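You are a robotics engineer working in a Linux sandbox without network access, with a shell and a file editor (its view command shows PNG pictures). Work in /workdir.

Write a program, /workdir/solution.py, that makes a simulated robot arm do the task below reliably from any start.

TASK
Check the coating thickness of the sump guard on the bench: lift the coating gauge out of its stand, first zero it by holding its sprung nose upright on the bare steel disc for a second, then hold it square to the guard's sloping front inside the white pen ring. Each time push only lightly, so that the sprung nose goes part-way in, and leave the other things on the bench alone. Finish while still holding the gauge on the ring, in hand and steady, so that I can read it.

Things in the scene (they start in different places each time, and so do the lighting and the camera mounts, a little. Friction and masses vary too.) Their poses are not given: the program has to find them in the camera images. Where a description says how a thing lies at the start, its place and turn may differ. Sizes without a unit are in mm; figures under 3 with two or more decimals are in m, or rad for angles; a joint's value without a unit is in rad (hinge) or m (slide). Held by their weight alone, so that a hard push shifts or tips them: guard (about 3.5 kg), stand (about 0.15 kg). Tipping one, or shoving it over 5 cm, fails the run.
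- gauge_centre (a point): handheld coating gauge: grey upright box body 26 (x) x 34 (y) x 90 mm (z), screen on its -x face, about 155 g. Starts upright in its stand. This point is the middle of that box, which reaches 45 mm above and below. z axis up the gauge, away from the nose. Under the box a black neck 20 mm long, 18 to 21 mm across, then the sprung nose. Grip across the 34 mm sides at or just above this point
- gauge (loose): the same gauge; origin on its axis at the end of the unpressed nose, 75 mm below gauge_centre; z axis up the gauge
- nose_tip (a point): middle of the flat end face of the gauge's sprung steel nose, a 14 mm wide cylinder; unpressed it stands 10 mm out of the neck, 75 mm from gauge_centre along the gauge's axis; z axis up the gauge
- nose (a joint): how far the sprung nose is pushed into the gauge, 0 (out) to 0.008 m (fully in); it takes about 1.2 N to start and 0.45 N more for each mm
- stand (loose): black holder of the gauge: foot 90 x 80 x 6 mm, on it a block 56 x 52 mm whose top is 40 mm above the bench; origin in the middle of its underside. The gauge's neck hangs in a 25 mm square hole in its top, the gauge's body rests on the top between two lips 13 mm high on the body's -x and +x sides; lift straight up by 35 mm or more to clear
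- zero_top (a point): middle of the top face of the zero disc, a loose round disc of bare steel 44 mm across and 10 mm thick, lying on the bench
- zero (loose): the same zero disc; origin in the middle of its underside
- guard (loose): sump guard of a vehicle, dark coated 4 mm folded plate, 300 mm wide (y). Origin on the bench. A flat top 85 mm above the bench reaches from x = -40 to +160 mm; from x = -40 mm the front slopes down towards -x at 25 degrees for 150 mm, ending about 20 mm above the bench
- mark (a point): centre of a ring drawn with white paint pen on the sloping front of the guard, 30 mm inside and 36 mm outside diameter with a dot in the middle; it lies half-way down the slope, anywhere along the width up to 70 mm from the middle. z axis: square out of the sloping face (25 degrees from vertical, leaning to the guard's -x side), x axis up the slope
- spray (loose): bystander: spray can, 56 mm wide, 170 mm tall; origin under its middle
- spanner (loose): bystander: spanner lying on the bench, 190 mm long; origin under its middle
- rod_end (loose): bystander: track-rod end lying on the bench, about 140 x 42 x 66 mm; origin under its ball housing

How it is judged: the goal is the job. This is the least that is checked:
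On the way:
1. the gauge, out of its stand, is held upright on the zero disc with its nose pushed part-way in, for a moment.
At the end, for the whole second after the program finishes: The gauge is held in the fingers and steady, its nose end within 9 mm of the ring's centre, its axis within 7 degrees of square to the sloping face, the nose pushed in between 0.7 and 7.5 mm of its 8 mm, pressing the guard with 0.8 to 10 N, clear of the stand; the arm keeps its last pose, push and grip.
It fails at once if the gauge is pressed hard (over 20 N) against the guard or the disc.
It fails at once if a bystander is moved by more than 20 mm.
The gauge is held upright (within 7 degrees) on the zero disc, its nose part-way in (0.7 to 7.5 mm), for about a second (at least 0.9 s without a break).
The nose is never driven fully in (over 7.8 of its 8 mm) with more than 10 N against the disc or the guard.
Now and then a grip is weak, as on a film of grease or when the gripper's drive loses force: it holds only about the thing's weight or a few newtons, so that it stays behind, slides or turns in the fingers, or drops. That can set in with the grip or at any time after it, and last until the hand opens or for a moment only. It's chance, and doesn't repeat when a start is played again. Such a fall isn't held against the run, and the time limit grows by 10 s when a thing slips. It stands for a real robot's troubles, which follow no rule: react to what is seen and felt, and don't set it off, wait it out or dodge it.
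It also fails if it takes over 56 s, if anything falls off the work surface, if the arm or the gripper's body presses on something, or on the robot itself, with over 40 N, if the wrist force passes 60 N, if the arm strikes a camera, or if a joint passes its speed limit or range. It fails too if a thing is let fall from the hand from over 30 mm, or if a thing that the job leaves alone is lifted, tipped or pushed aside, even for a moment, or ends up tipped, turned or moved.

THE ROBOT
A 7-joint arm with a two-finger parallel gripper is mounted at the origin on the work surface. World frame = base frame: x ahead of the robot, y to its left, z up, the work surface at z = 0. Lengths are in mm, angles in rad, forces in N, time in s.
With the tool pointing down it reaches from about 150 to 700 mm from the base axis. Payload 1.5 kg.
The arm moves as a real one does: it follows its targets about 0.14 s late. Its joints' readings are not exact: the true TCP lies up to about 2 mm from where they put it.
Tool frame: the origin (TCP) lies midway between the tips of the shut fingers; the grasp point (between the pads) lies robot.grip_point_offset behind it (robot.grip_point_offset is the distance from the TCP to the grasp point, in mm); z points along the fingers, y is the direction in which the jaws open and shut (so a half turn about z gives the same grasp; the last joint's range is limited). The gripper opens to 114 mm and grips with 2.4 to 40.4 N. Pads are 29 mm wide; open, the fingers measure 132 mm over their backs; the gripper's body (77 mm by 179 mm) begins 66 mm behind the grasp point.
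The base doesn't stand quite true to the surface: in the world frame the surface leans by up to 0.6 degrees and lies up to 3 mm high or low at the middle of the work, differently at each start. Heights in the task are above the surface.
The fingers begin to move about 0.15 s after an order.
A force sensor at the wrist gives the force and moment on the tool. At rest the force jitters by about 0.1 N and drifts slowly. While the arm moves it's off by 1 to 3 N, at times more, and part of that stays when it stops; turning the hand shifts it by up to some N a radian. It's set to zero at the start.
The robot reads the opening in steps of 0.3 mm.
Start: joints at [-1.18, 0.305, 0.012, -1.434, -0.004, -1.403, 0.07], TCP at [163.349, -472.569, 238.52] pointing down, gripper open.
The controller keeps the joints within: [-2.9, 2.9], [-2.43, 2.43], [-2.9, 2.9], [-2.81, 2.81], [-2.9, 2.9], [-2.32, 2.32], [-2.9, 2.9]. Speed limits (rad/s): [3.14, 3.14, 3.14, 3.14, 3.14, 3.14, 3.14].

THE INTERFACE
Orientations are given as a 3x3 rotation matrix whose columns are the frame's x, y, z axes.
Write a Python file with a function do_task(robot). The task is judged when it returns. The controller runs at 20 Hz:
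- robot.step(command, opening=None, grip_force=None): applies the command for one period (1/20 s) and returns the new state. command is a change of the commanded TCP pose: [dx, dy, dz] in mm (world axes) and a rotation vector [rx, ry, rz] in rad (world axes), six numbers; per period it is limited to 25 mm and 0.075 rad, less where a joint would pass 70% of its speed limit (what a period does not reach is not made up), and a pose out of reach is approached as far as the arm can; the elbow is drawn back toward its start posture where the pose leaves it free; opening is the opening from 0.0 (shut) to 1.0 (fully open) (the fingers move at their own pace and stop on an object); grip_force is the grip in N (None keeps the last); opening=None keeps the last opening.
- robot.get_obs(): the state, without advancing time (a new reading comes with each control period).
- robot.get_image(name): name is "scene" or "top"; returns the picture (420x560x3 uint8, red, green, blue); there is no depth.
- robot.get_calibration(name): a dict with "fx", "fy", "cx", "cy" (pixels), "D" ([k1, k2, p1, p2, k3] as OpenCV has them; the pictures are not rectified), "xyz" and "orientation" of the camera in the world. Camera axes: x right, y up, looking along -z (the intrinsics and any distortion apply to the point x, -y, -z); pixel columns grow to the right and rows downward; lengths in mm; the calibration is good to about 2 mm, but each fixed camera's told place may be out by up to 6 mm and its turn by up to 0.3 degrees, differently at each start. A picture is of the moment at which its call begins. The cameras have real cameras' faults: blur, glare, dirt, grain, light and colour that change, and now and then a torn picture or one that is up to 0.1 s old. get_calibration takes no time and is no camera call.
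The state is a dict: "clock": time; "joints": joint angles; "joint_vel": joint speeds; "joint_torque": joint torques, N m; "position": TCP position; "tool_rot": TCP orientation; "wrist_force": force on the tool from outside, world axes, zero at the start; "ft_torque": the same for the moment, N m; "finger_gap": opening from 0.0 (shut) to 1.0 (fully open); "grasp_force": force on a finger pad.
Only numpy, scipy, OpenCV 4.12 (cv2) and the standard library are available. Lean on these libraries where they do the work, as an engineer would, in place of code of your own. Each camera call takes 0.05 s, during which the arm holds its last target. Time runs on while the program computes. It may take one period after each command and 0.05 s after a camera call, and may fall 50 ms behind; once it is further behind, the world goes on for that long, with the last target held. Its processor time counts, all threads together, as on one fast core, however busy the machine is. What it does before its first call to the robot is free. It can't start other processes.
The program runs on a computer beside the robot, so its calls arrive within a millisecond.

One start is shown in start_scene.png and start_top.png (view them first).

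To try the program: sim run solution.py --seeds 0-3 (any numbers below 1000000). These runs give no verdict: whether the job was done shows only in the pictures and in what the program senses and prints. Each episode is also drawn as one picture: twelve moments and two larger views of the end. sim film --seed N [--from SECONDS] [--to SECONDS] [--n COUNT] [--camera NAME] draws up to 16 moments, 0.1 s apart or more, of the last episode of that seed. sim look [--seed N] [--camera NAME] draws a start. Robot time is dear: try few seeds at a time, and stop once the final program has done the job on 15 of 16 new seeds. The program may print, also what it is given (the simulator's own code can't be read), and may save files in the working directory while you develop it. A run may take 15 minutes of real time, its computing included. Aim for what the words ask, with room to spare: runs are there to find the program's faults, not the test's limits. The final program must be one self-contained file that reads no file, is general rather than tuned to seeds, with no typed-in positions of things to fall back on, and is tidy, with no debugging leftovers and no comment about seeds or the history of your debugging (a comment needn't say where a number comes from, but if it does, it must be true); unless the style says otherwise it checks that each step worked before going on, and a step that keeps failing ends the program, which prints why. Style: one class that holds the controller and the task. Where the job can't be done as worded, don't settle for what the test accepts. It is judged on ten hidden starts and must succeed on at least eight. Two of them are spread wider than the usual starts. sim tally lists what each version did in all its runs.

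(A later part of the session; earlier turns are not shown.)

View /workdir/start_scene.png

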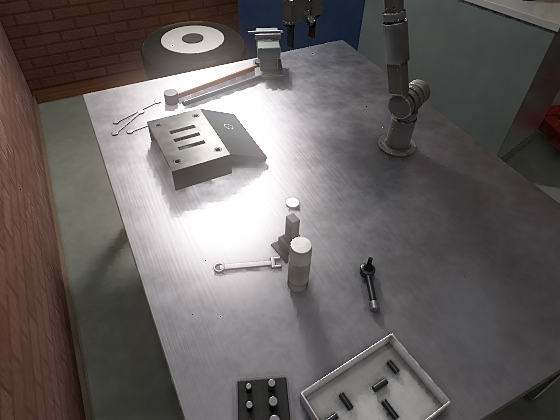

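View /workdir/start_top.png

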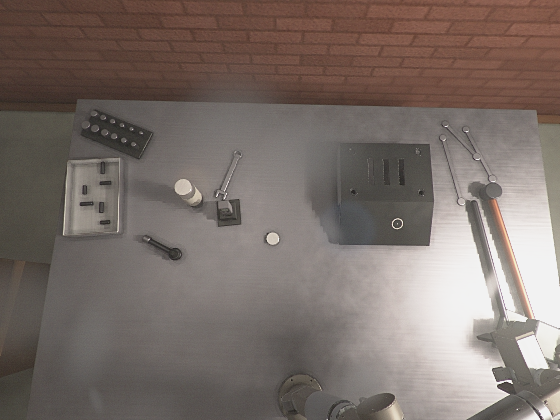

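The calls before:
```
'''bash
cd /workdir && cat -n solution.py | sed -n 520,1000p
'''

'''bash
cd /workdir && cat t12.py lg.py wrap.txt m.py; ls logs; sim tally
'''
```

```text
   520	
   521	    def inspect(self, confirming=False):
   522	        """Look at the held gauge: follow any slip, and tie the scene camera to the arm."""
   523	        tool = self.tool()
   524	        evidence = self.held_evidence(tool)
   525	        moved = self.seen_slip(evidence, tool)
   526	        self.check_held()
   527	        if moved is not None and not confirming:
   528	            # A shadow can pass for the gauge, but hardly from a second place as well.
   529	            here = self.target.copy()
   530	            self.move(drawn_in(frame((0, 0, 50)) @ here))
   531	            self.inspect(confirming=True)
   532	            self.move(here, 150.0)
   533	            return
   534	        if moved is not None:
   535	            shift = np.linalg.norm((moved - self.hold())[:3, 3])
   536	            self.slipped = True
   537	            self.new_hold(moved, (2, 0.5, 5, 0.04))
   538	        score, shift_seen, directions = self.held_shift(evidence, tool @ self.hold())
   539	        if score > 20:
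   540	            index, points = len(self.holds) - 1, np.array([(0, 0, 30.0)] * 2)
   541	            pixels = self.project("scene", place(tool @ self.hold(), points)) + shift_seen
   542	            # Only one end of the gauge shows, so its place along its own axis is the less certain.
   543	            weight = np.array([2.5, 1.0]) * np.tanh(score / 100)
   544	            self.sightings[self.looks, "gauge"] = ("scene", lambda: tool @ self.hold(index), points, pixels,
   545	                                                   directions, weight)
   546	            self.adjust()
   547	        if moved is not None:
   548	            raise RuntimeError(f"the gauge has slipped in the fingers, by {shift:.0f} mm at its nose")
   549	
   550	    def surface_at(self, pixel):
   551	        """A frame on the face of the guard, or else on the bench, that a top-camera pixel looks at."""
   552	        eye = self.camera_pose("top")[0]
   553	        ray = self.unproject("top", pixel, 0) - eye
   554	        guard = self.pose("guard")
   555	        for face, half_size in ((guard @ frame((60, 0, 85)), (100, 150)),
   556	                                (guard @ frame((RING_X, 0, RING_Z), (0, -SLOPE, 0)), (75, 150)),
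   557	                                (self.on_bench(0, 0), (np.inf, np.inf))):
   558	            point = eye + ray * ((face[:3, 3] - eye) @ face[:3, 2] + 15) / (ray @ face[:3, 2])
   559	            spot = place(np.linalg.inv(face), point)[:2]
   560	            if (np.abs(spot) < half_size).all():
   561	                return face @ frame((*spot, 0))
   562	
   563	    def best_new_outline(self, views, poses, slides):
   564	        """The best (score, pose) of the gauge's outline along edges that the start pictures do not have."""
   565	        results = []
   566	        for pose in poses:
   567	            scores = 0
   568	            for camera, view in views.items():
   569	                _, pixels, normals = self.outline(camera, "gauge", pose)
   570	                shifts = self.project(camera, place(pose, slides)) - self.project(camera, pose[:3, 3])
   571	                now, before = (edge_score(sample(each["gradient"], pixels + shifts[:, None]), normals)
   572	                               for each in (view, self.background[camera]))
   573	                scores = scores + (now - 0.7 * np.maximum(before, 0)).mean(1) / len(views)
   574	            results.append((scores.max(), pose @ frame(slides[scores.argmax()])))
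   575	        return max(results, key=itemgetter(0))
   576	
   577	    def find_lying_gauge(self, views):
   578	        """The best (score, pose) of the gauge lying on its side, x axis up."""
   579	        def swivel(degrees):
   580	            return frame((0, 0, GAUGE_CENTRE), (np.radians(degrees), 0, 0)) @ frame((0, 0, -GAUGE_CENTRE))
   581	
   582	        def neck_shade(result):
   583	            neck = place(result[1], combinations([0], (-4, 0, 4), (16, 20, 24)))
   584	            return sum(sample(view["log"], self.project(camera, neck)).mean() for camera, view in views.items())
   585	
   586	        layers = self.evidence(views["top"])["layers"]
   587	        pixels = self.project("top", np.dstack([GRID, np.full(GRID.shape[:2], 30)]))
   588	        change = sample(cv2.GaussianBlur(layers[..., 1] * layers[..., 2], (0, 0), 5), pixels)
   589	        clear_of_arm = GRID[..., 0] > self.home[0, 3] + 45
   590	        slides = combinations([0], range(-27, 28, 3), range(-40, 41, 4))
   591	        results = []
   592	        for cell in peaks(change * IN_REACH * clear_of_arm, 4):
   593	            lying = self.surface_at(pixels[cell]) @ frame((GAUGE_CENTRE, 0, 15), (0, -np.pi / 2, 0))
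   594	            results.append(self.best_new_outline(views, [lying @ swivel(a) for a in range(0, 360, 8)], slides))
   595	        rough = max(results, key=itemgetter(0))[1]
   596	        slides = combinations([0], range(-3, 4), range(-26, 27, 2))
   597	        ways_round = [self.best_new_outline(views, [rough @ swivel(way + a) for a in range(-6, 7, 2)], slides)
   598	                      for way in (0, 180)]
   599	        return min(ways_round, key=neck_shade)  # the black neck tells one end from the other
   600	
   601	    def find_standing_gauge(self, views):
   602	        """The best (score, pose) of the gauge standing on the disc, as it can after a straight fall."""
   603	        poses = [self.pose("disc") @ frame(rotation=(0, 0, yaw)) for yaw in np.radians(range(0, 180, 5))]
   604	        return self.best_new_outline(views, poses, combinations(range(-20, 21), range(-20, 21), [0]))
   605	
   606	    # ---- moving
   607	
   608	    def tool(self):
   609	        state = self.robot.get_obs()
   610	        pose = frame(state["position"])
   611	        pose[:3, :3] = state["tool_rot"]
   612	        return pose
   613	
   614	    def gap(self):
   615	        return self.robot.get_obs()["finger_gap"] * FULL_OPENING
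   616	
   617	    def firm(self):
   618	        return self.robot.get_obs()["grasp_force"] > 0.75 * GRIP_FORCE
   619	
   620	    def check_held(self):
   621	        """If the gauge is gone, lift the hand at once, lest it come down on top of it."""
   622	        if self.width is not None and self.gap() < self.width - 2:
   623	            self.width = None
   624	            for _ in range(2):
   625	                self.step((0, 0, np.clip(self.tool()[2, 3] + 5 - self.target[2, 3], 0, 20)),
   626	                          opening=APPROACH_OPENING / FULL_OPENING)
   627	            raise RuntimeError("the gauge has slipped out of the fingers")
   628	
   629	    def step(self, shift=(0, 0, 0), rotation=(0, 0, 0), **gripper):
   630	        """Move the target for one period and return the wrist force."""
   631	        self.target[:3, 3] += shift
   632	        self.target[:3, :3] = turn(rotation) @ self.target[:3, :3]
   633	        force = self.robot.step(np.r_[shift, rotation], **gripper)["wrist_force"]
   634	        self.check_held()
   635	        return force
   636	
   637	    def wait(self, seconds, **gripper):
   638	        """Hold still and return the mean wrist force over the second half of the time."""
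   639	        forces = [self.step(**gripper) for _ in range(round(seconds / PERIOD))]
   640	        return np.mean(forces[len(forces) // 2:], axis=0)
   641	
   642	    def glide(self, goal, speed, force_limit=15.0):
   643	        """Lead the target smoothly to a pose. Stops and returns False if the hand meets resistance."""
   644	        if rough_joints(goal)[3] > -0.2:
   645	            raise RuntimeError("the goal is beyond the arm's reach")
   646	        shift, rotation = goal[:3, 3] - self.target[:3, 3], turn_between(self.target, goal)
   647	        seconds = max(1.5 * np.linalg.norm(shift) / speed, 1.5 * np.linalg.norm(rotation), 0.15)
   648	        phase = np.linspace(0, 1, int(seconds / PERIOD) + 2)
   649	        start_force = self.robot.get_obs()["wrist_force"]
   650	        for share in np.diff(phase * phase * (3 - 2 * phase)):
   651	            if np.linalg.norm(self.step(shift * share, rotation * share) - start_force) > force_limit:
   652	                self.step(np.clip((self.tool() - self.target)[:3, 3], -14, 14))
   653	                self.wait(0.3)
   654	                return False
   655	        return True
   656	
   657	    def move(self, goal, speed=350.0):
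   658	        """Go to a pose, come to rest, and check that the arm is there."""
   659	        for _ in range(3):
   660	            if not self.glide(goal, speed):
   661	                raise RuntimeError("the hand ran into something")
   662	            for seconds in (0.3, 0.5):
   663	                self.wait(seconds)
   664	                tool = self.tool()
   665	                if np.linalg.norm((tool - goal)[:3, 3]) < 4 and np.linalg.norm(turn_between(tool, goal)) < 0.02:
   666	                    return
   667	            self.target = tool
   668	        raise RuntimeError("the arm cannot reach its goal")
   669	
   670	    def rise(self, height):
   671	        """Go straight up until the tool, and the gauge if it is held, are at least this high."""
   672	        lowest = min(self.target[2, 3], (self.target @ self.hold())[2, 3] if self.width else np.inf)
   673	        if lowest > height - 15:
   674	            return
   675	        goal = frame((0, 0, height - lowest)) @ self.target
   676	        waypoints = [goal]
   677	        if not np.allclose(goal, drawn_in(goal)):  # get clear of the stand before drawing in
   678	            waypoints = [frame((0, 0, min(45, height - lowest))) @ self.target, drawn_in(goal)]
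   679	        if not all(self.glide(waypoint, 200.0) for waypoint in waypoints):
   680	            raise RuntimeError("the hand is caught on something")
   681	
   682	    def travel(self, goal):
   683	        """Cross the bench to a pose, over the spray can if that is near the way."""
   684	        self.rise(CARRY_HEIGHT)
   685	        way = np.linspace(self.target[:2, 3], goal[:2, 3], 50)
   686	        if np.linalg.norm(way - self.estimate["can"], axis=1).min() < CAN_RADIUS + 60:
   687	            self.rise(CAN_HEIGHT + 45)
   688	            self.move(drawn_in(frame((0, 0, max(self.target[2, 3] - goal[2, 3], 0))) @ goal))
   689	        self.move(drawn_in(goal))
   690	
   691	    def clearance(self, tool):
   692	        """Least distance from the gripper's body and the wrist to the can, the guard and the stand."""
   693	        guard = combinations(range(-175, 161, 15), range(-150, 151, 15), [0])
   694	        guard[:, 2] = 85 + np.minimum(guard[:, 0] + 40, 0) * np.tan(SLOPE)
   695	        obstacles = np.vstack([place(self.pose("guard"), guard), place(self.pose("stand"), box(56, 52, 0, 53)),
   696	                               place(self.pose("can"), cylinder(CAN_RADIUS, *np.linspace(20, CAN_HEIGHT, 7)))])
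   697	        local = place(np.linalg.inv(tool), obstacles) + (0, 0, self.palm + 150)
   698	        return np.linalg.norm(np.maximum(np.abs(local) - (45, 90, 150), 0), axis=1).min()
   699	
   700	    def awkwardness(self, tool):
   701	        """Cost of a tool pose: far from pointing down, hiding the gauge, near an obstacle or a joint's limit."""
   702	        joints = rough_joints(tool)
   703	        strain = np.maximum(np.abs(joints) - 0.85 * JOINT_LIMITS, 0).sum()
   704	        strain += np.maximum(0.3 + joints[[3, 5]], 0).sum()  # elbow or wrist nearly straight
   705	        towards_camera = self.camera_pose("scene")[0] - tool[:3, 3]
   706	        return (0.5 * np.linalg.norm(turn_between(frame(rotation=(np.pi, 0, 0)), tool))
   707	                - tool[:3, 2] @ towards_camera / np.linalg.norm(towards_camera)
   708	                + 10 * strain + max(abs(joints[6] - self.robot.get_obs()["joints"][6]) - 2, 0)
   709	                + 0.3 * max(20 - self.clearance(tool), 0))
   710	
   711	    # ---- taking the gauge
   712	
   713	    def open_hand(self):
   714	        self.width, self.slipped = None, False
   715	        self.wait(0.7, opening=APPROACH_OPENING / FULL_OPENING)
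   716	
   717	    def pinch(self, above_centre=0.0, pitch=0.0):
   718	        """The hold with the grasp point on the gauge's axis and the gauge pitched between them."""
   719	        hanging = frame((0, 0, GAUGE_CENTRE + above_centre), (np.pi, 0, 0))
   720	        return self.grasp_point @ frame(rotation=(0, pitch, 0)) @ hanging
   721	
   722	    def grip(self, tool):
   723	        """Close the hand at a pose and check, by the gauge's weight and the pads' force, that it comes along."""
   724	        for _ in range(TRIES):
   725	            self.move(tool, 180.0)
   726	            empty = self.wait(0.2)[2]
   727	            for _ in range(30):
   728	                self.step(opening=0.0, grip_force=GRIP_FORCE)
   729	                if self.gap() < 20 or self.robot.get_obs()["grasp_force"] > 5:
   730	                    break
   731	            self.wait(0.3)
   732	            closed, gap = self.tool(), self.gap()
   733	            if not 23 < gap < 37:
   734	                raise RuntimeError(f"the fingers closed to {gap:.0f} mm, which is not the gauge")
   735	            self.glide(frame((0, 0, 8)) @ tool, 40.0)
   736	            weight = empty - self.wait(0.4)[2]
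   737	            if weight > 0.9 and self.firm():
   738	                self.width = 34 if gap > 30 else 26
   739	                self.say(f"holding the gauge: {gap:.0f} mm, {weight:.1f} N")
   740	                return closed
   741	            self.say(f"the grip is weak (it lifts {weight:.1f} N); taking it again")
   742	            self.glide(tool, 40.0, 4.0)
   743	            self.open_hand()
   744	        raise RuntimeError("the grip stays weak")
   745	
   746	    def grip_upright(self, gauge):
   747	        """Grip the gauge from above. Returns the tool pose aimed at, the one reached, and the hold aimed at."""
   748	        grips = []
   749	        # Above the centre only where the gripper's body must clear the can.
   750	        for yaw, above_centre in product((0, np.pi), (2, 14, 27)):
   751	            hold = self.pinch(above_centre)
   752	            tool = gauge @ frame(rotation=(0, 0, yaw)) @ np.linalg.inv(hold)
   753	            grips.append((self.awkwardness(tool) + 0.02 * above_centre, tool, hold))
   754	        _, tool, hold = min(grips, key=itemgetter(0))
   755	        if np.linalg.norm((self.target - tool)[:3, 3]) > 50:
   756	            self.travel(frame((0, 0, 90)) @ tool)
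   757	        return tool, self.grip(tool), hold
   758	
   759	    def take_from_stand(self):
   760	        tool, closed, hold = self.grip_upright(self.pose("stand") @ frame((0, 0, NOSE_IN_STAND)))
   761	        if self.width == 26:
   762	            self.glide(tool, 40.0, 4.0)
   763	            self.open_hand()
   764	            self.estimate["stand"][2] += np.pi / 2
   765	            self.assume("stand", self.estimate["stand"], (50, 50, 1))
   766	            self.forget("stand")
   767	            self.in_stand = True
   768	            self.rise(CAN_HEIGHT)
   769	            raise RuntimeError("the gauge stands a quarter turn from how it looked")
   770	        self.new_hold(hold, (4, 0.5, 3, 0.015))
   771	        self.add_contact("stand", closed, NOSE_IN_STAND, (1.0, 0, 1.0))
   772	        self.seat = (closed, len(self.holds) - 1)
   773	        self.rise(CARRY_HEIGHT)
   774	
   775	    def take_standing(self, gauge):
   776	        hold = self.grip_upright(gauge)[2]
   777	        self.new_hold(hold @ frame(rotation=(0, 0, 0 if self.width == 34 else np.pi / 2)), (4, 0.5, 3, 0.02))
   778	        self.rise(CARRY_HEIGHT)
   779	
   780	    def take_lying(self, gauge):
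   781	        """Grip a lying gauge with the tool leaning towards its top end, so that it can be stood up again."""
   782	        grips = []
   783	        raised = gauge @ frame((10, 0, 0))  # keeps the fingertips off the surface
   784	        for lean, flip in product(np.radians((45, 30, 15)), (0, np.pi)):
   785	            tool = raised @ np.linalg.inv(self.pinch(0, np.pi / 2 - lean)) @ frame(rotation=(0, 0, flip))
   786	            grips.append((self.awkwardness(tool) - 1.5 * lean, tool))
   787	        tool = min(grips, key=itemgetter(0))[1]
   788	        self.travel(frame((0, 0, 100)) @ tool)
   789	        self.glide(frame((0, 0, 40)) @ tool, 200.0)
   790	        if not self.glide(tool, 50.0, 6.0):
   791	            raise RuntimeError("the fingers met something on the way down to the gauge")
   792	        self.grip(tool)
   793	        # The fingers' gap tells which side the gauge lay on, and so the height of its axis.
   794	        axis_height, roll = (13, 0) if self.width == 34 else (17, np.pi / 2)
   795	        self.new_hold(np.linalg.inv(tool) @ gauge @ frame((axis_height - 15, 0, 0), (0, 0, roll)), (3, 1, 3, 0.02))
   796	        self.rise(CARRY_HEIGHT)
   797	
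   798	    def recover(self):
   799	        """Move the arm out of the pictures, find the lost gauge and take it again."""
   800	        self.open_hand()
   801	        self.rise(CAN_HEIGHT + 45)
   802	        self.travel(self.home)
   803	        views = {camera: self.look(camera, 3) for camera in CAMERAS}
   804	        lying_score, lying = self.find_lying_gauge(views)
   805	        standing_score, standing = self.find_standing_gauge(views)
   806	        if max(lying_score, standing_score) < 0.15:
   807	            self.say("the gauge is not seen on the bench; trying the stand")
   808	            self.take_from_stand()
   809	        elif standing_score > lying_score:
   810	            self.say("the gauge stands on the disc; taking it")
   811	            self.take_standing(standing)
   812	        else:
   813	            score, *disc = self.find_disc(views["top"])
   814	            if score > 0.42 and np.linalg.norm(disc - self.estimate["disc"]) > 6:  # knocked by the fall
   815	                self.forget("disc")
   816	                self.assume("disc", disc, (50, 50))
   817	            self.say("the gauge lies on its side; picking it up")
   818	            self.take_lying(lying)
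   819	
   820	    def fetch(self):
   821	        self.seat = None
   822	        if self.in_stand:
   823	            self.in_stand = False
   824	            self.step(opening=APPROACH_OPENING / FULL_OPENING)
   825	            self.take_from_stand()
   826	        else:
   827	            self.recover()
   828	
   829	    def needs_regrip(self):
   830	        """Whether the grip is bad and there is a stand to go back to, and time for it."""
   831	        time_left = TIME_LIMIT - self.robot.get_obs()["clock"]
   832	        return (self.slipped or not self.firm()) and self.seat is not None and time_left > (21 if self.zeroed else 31)
   833	
   834	    def put_back(self):
   835	        """Lower the gauge into its stand and let go, so that it can be gripped afresh."""
   836	        closed, index = self.seat
   837	        seat = closed @ self.hold(index)
   838	        self.travel(frame((0, 0, CARRY_HEIGHT + 40)) @ seat @ np.linalg.inv(self.hold()))
   839	        self.inspect()
   840	        tool = seat @ np.linalg.inv(self.hold())
   841	        self.move(frame((0, 0, 48)) @ tool, 180.0)
   842	        self.wait(0.2)
   843	        self.glide(frame((0, 0, -1)) @ tool, 50.0, 3.5)
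   844	        self.wait(0.2)
   845	        short = (self.tool() - tool)[2, 3]
   846	        if short > 16:
   847	            self.seat = None
   848	            raise RuntimeError("the gauge does not go back into its stand; carrying on with this grip")
   849	        self.open_hand()
   850	        self.in_stand = True
   851	
   852	    # ---- zeroing and measuring
   853	
   854	    def tool_over(self, name, yaw, height):
   855	        """The tool pose that holds the gauge square to the disc or the ring, its nose at a height above it."""
   856	        return self.pose(name) @ frame((0, 0, height), (0, 0, yaw)) @ np.linalg.inv(self.hold())
   857	
   858	    def plan_approach(self, name, heights):
   859	        """The handiest turn about the gauge's axis, and the first height from which the camera sees its nose."""
   860	
   861	        def cost(yaw):
   862	            # A gauge that leans towards a pad, rather than between the pads, cannot swing in a weak grip.
   863	            tool = self.tool_over(name, yaw, 0)
   864	            swing = np.cross(tool[:3, 1], self.pose(name)[:3, 2])[2]
   865	            return self.awkwardness(tool) + 5 * abs(swing)
   866	
   867	        yaw = min(np.radians(range(-180, 180, 15)), key=cost)
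   868	        for height in heights:
   869	            axis = self.project("scene", place(self.pose(name), [(0, 0, height + z) for z in range(-10, 61, 10)]))
   870	            if all(outside(cover, axis).min() > 6 for cover in self.unknown_ground("scene")):
   871	                break
   872	        return yaw, height
   873	
   874	    def feel_for_surface(self, axis, surface):
   875	        """Lower the nose until it is half-way in: (tool pose at first touch, force with the nose free), or None."""
   876	        travel, force = [], []
   877	        while (height := self.target[:3, 3] @ axis - surface) > -16:
   878	            force.append(self.step(-np.interp(height, (7, 14), (0.4, 1.0)) * axis) @ axis)
   879	            travel.append(-self.tool()[:3, 3] @ axis)
   880	            depth, free = nose_depth(travel[-36:], force[-36:])
   881	            if depth >= PRESS_DEPTH - 1.2 and np.mean(force[-2:]) - free > 1.7:
   882	                touch = frame(depth * axis) @ self.tool()
   883	                self.step(((touch - self.target)[:3, 3] @ axis - PRESS_DEPTH) * axis)
   884	                if 1.8 < self.wait(0.3) @ axis - free < 4.6:
   885	                    return touch, free
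   886	            if force[-1] - min(force[-36:]) > 5.5:
   887	                break
   888	        return None
   889	
   890	    def press(self, name, yaw):
   891	        """Line up with the disc or the ring and push the nose half-way in. Returns the force with the nose free."""
   892	        axis = self.pose(name)[:3, 2]
   893	        surface = self.tool_over(name, yaw, 0)[:3, 3] @ axis
   894	        self.glide(self.tool_over(name, yaw, self.target[:3, 3] @ axis - surface), 50.0)
   895	        self.wait(0.2)
   896	        felt = self.feel_for_surface(axis, surface)
   897	        if felt is None:
   898	            self.back_off(name, 40)
   899	            raise RuntimeError(f"did not feel the nose spring on the {name}")
   900	        touch, free = felt
   901	        beyond = surface - touch[:3, 3] @ axis
   902	        report = f"touched the {name} {beyond:+.1f} mm beyond where it was expected"
   903	        if abs(beyond) > 6.5:
   904	            # More than the cameras can be out. The gauge has slid, unless this is the bench beside the disc.
   905	            if name == "ring" or beyond < 0:
   906	                self.new_hold(self.hold() @ frame((0, 0, beyond)), (1, 0.5, 3, 0.02))
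   907	            self.back_off(name, 40)
   908	            raise RuntimeError(report)
   909	        self.say(report)
   910	        self.add_contact(name, touch, 0, (0, 0, 1.2))
   911	        return free
   912	
   913	    def keep_pressed(self, name, free, seconds):
   914	        """Trim the push until the nose has stayed part-way in for some time."""
   915	        axis = self.pose(name)[:3, 2]
   916	        loads, steady, trim = [], 0, 0.0
   917	        for _ in range(round((seconds + 2.5) / PERIOD)):
   918	            loads.append(self.step(-trim * axis) @ axis - free)
   919	            load = np.mean(loads[-4:])
   920	            trim = 0.1 * (load < 2.1) - 0.1 * (load > 4.0)
   921	            steady = steady + 1 if 1.8 < load < 4.3 else 0
   922	            if steady * PERIOD >= seconds:
   923	                self.say(f"held on the {name} with {load:.1f} N")
   924	                return
   925	        self.back_off(name, 40)
   926	        raise RuntimeError(f"the push on the {name} did not settle")
   927	
   928	    def back_off(self, name, distance):
   929	        self.move(drawn_in(frame(distance * self.pose(name)[:3, 2]) @ self.target), 200.0)
   930	
   931	    def zero(self):
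   932	        yaw, hover = self.plan_approach("disc", (115, 150, 185, 220, 255))
   933	        self.travel(self.tool_over("disc", yaw, hover))
   934	        if self.needs_regrip():
   935	            raise RuntimeError("the grip has gone weak")
   936	        self.inspect()
   937	        self.move(self.tool_over("disc", yaw, 28), 160.0)
   938	        self.keep_pressed("disc", self.press("disc", yaw), 1.3)
   939	        self.zeroed, before = True, self.hold()
   940	        self.back_off("disc", hover)
   941	        try:
   942	            self.inspect()
   943	        finally:  # the zeroing counts only if the gauge has stayed upright in the fingers
   944	            self.zeroed = np.linalg.norm(turn_between(before, self.hold())) < np.radians(5)
   945	
   946	    def measure(self):
   947	        yaw, hover = self.plan_approach("ring", (80, 115, 150))
   948	        self.travel(self.tool_over("ring", yaw, hover))
   949	        self.inspect()
   950	        self.move(self.tool_over("ring", yaw, 28), 150.0)
   951	        self.inspect()
   952	        self.keep_pressed("ring", self.press("ring", yaw), 0.5)
   953	        self.adjust()
   954	        tool = self.tool()
   955	        off_centre = np.linalg.norm((np.linalg.inv(self.pose("ring")) @ tool @ self.hold())[:2, 3])
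   956	        moved = self.seen_slip(self.held_evidence(tool), tool)
   957	        self.wait(PERIOD)
   958	        if off_centre > 3.5 or moved is not None:
   959	            self.target = tool
   960	            self.back_off("ring", 28)
   961	            raise RuntimeError("the gauge is not centred and square on the ring")
   962	        self.measured = True
   963	
   964	    def run(self):
   965	        self.survey()
   966	        failures = Counter()
   967	        while not self.measured:
   968	            if self.width is None:
   969	                step = self.fetch
   970	            elif self.needs_regrip():
   971	                step = self.put_back
   972	            else:
   973	                step = self.measure if self.zeroed else self.zero
   974	            try:
   975	                step()
   976	            except RuntimeError as reason:
   977	                self.say(f"{step.__name__}: {reason}")
   978	                failures[step] += 1
   979	                if failures[step] >= TRIES:
   980	                    raise RuntimeError(f"{step.__name__} failed {TRIES} times, last because {reason}") from reason
   981	        self.say("the gauge is on the ring and can be read")
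   982	
   983	
   984	def do_task(robot):
   985	    try:
   986	        CoatingCheck(robot).run()
   987	    except RuntimeError as reason:
   988	        print("Stopped:", reason)
```

```text
from lg import *
import sys
rows=[]
for f in sys.argv[1:]:
    d,r,c=load(f); G=groups(d); row=[]
    r.q=G[0][1]+G[1][1]; r.o=G[0][2]; c=CoatingCheck(r); c.survey(); c.width=34; c.new_hold(d['holds'][0],(4,.5,3,.015))
    st=[e[3] for e in d['ev'] if e[0]=='st' and e[3]['grasp_force']>30][5]; r.o=st; c.add_contact('stand',c.tool(),10,(1.,0,1.))
    print({k:v for k,v in c.estimate.items()}); c.adjust(); print(c.estimate['hold',0])
    for n,ims,o in [G[1]]+G[2:4]:
        r.o=o; r.q=list(ims); tool=c.tool(); T=tool@c.hold()
        if not row: T=c.pose('stand')@frame((0,0,10))
        else:
            e=c.held_evidence(tool); m=c.seen_slip(e,tool); s,sh,D=c.held_shift(e,T); g=combinations(np.arange(-4,4.1,.25),np.arange(-4,4.1,.25)); sc=c.gauge_scores(e,T,g@D,.5)
            print('%.0f'%s,D@sh,'free %.0f'%sc.max(),g[sc.argmax()],None if m is None else ((m-c.hold())[:3,3],np.degrees(turn_between(c.hold(),m))))
        u=np.round(c.project(n,place(T,(0,0,45)))); h=25
        a=cv2.getRectSubPix(np.float32(np.mean(ims,0)),(2*h+1,)*2,tuple(u)); a=(a-a.min())/(np.percentile(a,97)-a.min())
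        im=cv2.resize(np.clip(240*a**.6,0,255).astype('uint8'),(561,561),interpolation=cv2.INTER_CUBIC)
        for p in c.gauge_patches(n,T,.2)[0]: cv2.polylines(im,[cv2.convexHull(np.int32((p-u+25.5)*11))],True,(255,0,0))
        row.append(im)
    while len(row)<3: row.append(row[0]*0)
    rows.append(np.hstack(row))
cv2.imwrite('a.png',np.vstack(rows)[...,::-1])
import pickle,glob,numpy as np,cv2
from solution import *
np.set_printoptions(precision=2,suppress=True,linewidth=200)
class Fake:
    grip_point_offset=11.5
    def __init__(s,d): s.d=d; s.o=d['obs']; s.q=[]
    def get_calibration(s,n): return s.d['cal'][n]
    def get_obs(s): return s.o
    def get_image(s,n): return s.q.pop(0)
def groups(d):
    G=[];last=None
    for e in d['ev']:
        if e[0]=='im':
            if last!=e[1]: G.append([e[1],[],e[3]])
            G[-1][1].append(e[2]); last=e[1]
        else: last=None
    return G
def load(f):
    d=pickle.load(open(f,'rb')); r=Fake(d); c=CoatingCheck(r); c.estimate=d['est']; c.holds=d['holds']; c.width=34
    return d,r,c
if __name__=='__main__':
  rows=[]
  for f in sorted(glob.glob('logs/r*')):
    d,r,c=load(f); G=groups(d); row=[];row2=[]; bg={g[0]:np.median(g[1],0) for g in G[:2]}
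    for n,ims,o in G[2:8]:
        r.o=o; T=c.tool()@c.holds[0]; u=np.round(c.project(n,place(T,(0,0,55)))); h=25
        a,b=(cv2.getRectSubPix(np.float32(x),(2*h+1,2*h+1),tuple(u)) for x in(np.median(ims,0),bg[n]))
        row.append(cv2.resize((255*(a/a.max())**.7).astype('uint8'),(306,306),interpolation=cv2.INTER_CUBIC))
        row2.append(cv2.resize(np.clip(128+100*np.log((a+20)/(b+20)),0,255).astype('uint8'),(306,306),interpolation=cv2.INTER_CUBIC))
    rows+=[np.hstack(row)]+([np.hstack(row2)] if len(rows)<4 else [])
  cv2.imwrite('a.png',np.vstack([np.pad(x,((0,0),(0,1836-x.shape[1]),(0,0))) for x in rows])[...,::-1])


import pickle, time, traceback
class Rec:
    def __init__(s, r): s.r=r; s.ev=[]; s.grip_point_offset=r.grip_point_offset; s.hook=None
    def get_obs(s): return s.r.get_obs()
    def get_calibration(s,n): return s.r.get_calibration(n)
    def get_image(s,n):
        im=s.r.get_image(n); s.ev.append(('im',n,im,s.r.get_obs())); return im
    def step(s,c,**k):
        if s.hook: k=s.hook(s,k)
        o=s.r.step(c,**k); s.ev.append(('st',np.array(c),k,o)); return o
def do_task(robot):
    np.set_printoptions(precision=2,suppress=True,linewidth=200)
    r=Rec(robot); c=CoatingCheck(r); r.c=c; r.hook=globals().get('HOOK')
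    try: c.run()
    except RuntimeError as e: print('Stopped:',e)
    except Exception: print(traceback.format_exc())
    end={n:[] for n in CAMERAS}; t=robot.get_obs()['clock']; f0=robot.get_obs()['wrist_force']
    for _ in range(5):
        for n in CAMERAS: end[n].append(robot.get_image(n))
    for _ in range(10): robot.step(np.zeros(6))
    name='logs/r%d.pk'%(time.time()*1000%1e9)
    print(name,'after 1 s: dF',robot.get_obs()['wrist_force']-f0,'gap %.1f'%c.gap(),'hold',[v for k,v in c.estimate.items() if k[0]=='hold'][-1:], 'nose in ring',(np.linalg.inv(c.pose('ring'))@c.tool()@c.hold())[:3,3] if c.holds else None)
    pickle.dump(dict(ev=r.ev,end=end,est=c.estimate,holds=c.holds,cal=c.calibration,obs=robot.get_obs()),open(name,'wb'))
import re,cv2,numpy as np
T=[]
for s,p in re.findall(r'seed (\d+) drawn, picture: (\S+)',open('f1.txt').read()+open('f2.txt').read()):
    im=cv2.imread(p)[675:,600:][125:245,215:335]; im=(255*(im/255.)**.7).astype('uint8'); im=cv2.resize(im,None,fx=4,fy=4,interpolation=cv2.INTER_CUBIC); cv2.putText(im,s,(5,25),0,.8,(0,255,255),2); T.append(im)
cv2.imwrite('a.png',np.vstack([np.hstack(T[i:i+4]) for i in range(0,16,4)]))
r220457326.pk
r220460201.pk
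versions 1-4: 34 runs
version 5, dev.py: 6 runs, on seeds 2-7; peak wrist force 3 N, highest fall 0 mm, largest shift of a thing to be left alone 0 mm
version 6, dev.py: 3 runs, on seeds 5-7; peak wrist force 4 N, highest fall 0 mm, largest shift of a thing to be left alone 0 mm
version 7, dev.py: 4 runs, on seeds 8-11; peak wrist force 34 N, highest fall 103 mm, largest shift of a thing to be left alone 2 mm
version 8, dev.py: 8 runs, on seeds 100-107; peak wrist force 4 N, highest fall 0 mm, largest shift of a thing to be left alone 0 mm
version 9, dev.py: 4 runs, on seeds 12-15; peak wrist force 4 N, highest fall 143 mm, largest shift of a thing to be left alone 0 mm
version 10, dev.py: 4 runs, on seeds 16-19; peak wrist force 29 N, highest fall 93 mm, largest shift of a thing to be left alone 0 mm
version 11, dev.py: 2 runs, on seeds 16-17; peak wrist force 35 N, highest fall 103 mm, largest shift of a thing to be left alone 0 mm
version 12, dev.py: 6 runs, on seeds 17,20-24; peak wrist force 3 N, highest fall 114 mm, largest shift of a thing to be left alone 0 mm
version 13, dev.py: 2 runs, on seeds 21-22; peak wrist force 2 N, highest fall 93 mm, largest shift of a thing to be left alone 0 mm
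version 14, dev.py: 1 runs, on seeds 27; peak wrist force 11 N, highest fall 1 mm, largest shift of a thing to be left alone 0 mm
version 15, solution.py as it stands: 16 runs, on seeds 2000-2015; peak wrist force 13 N, highest fall 0 mm, largest shift of a thing to be left alone 0 mm
version 16, dev.py: 2 runs, on seeds 2013-2014; peak wrist force 4 N, highest fall 0 mm, largest shift of a thing to be left alone 0 mm
```

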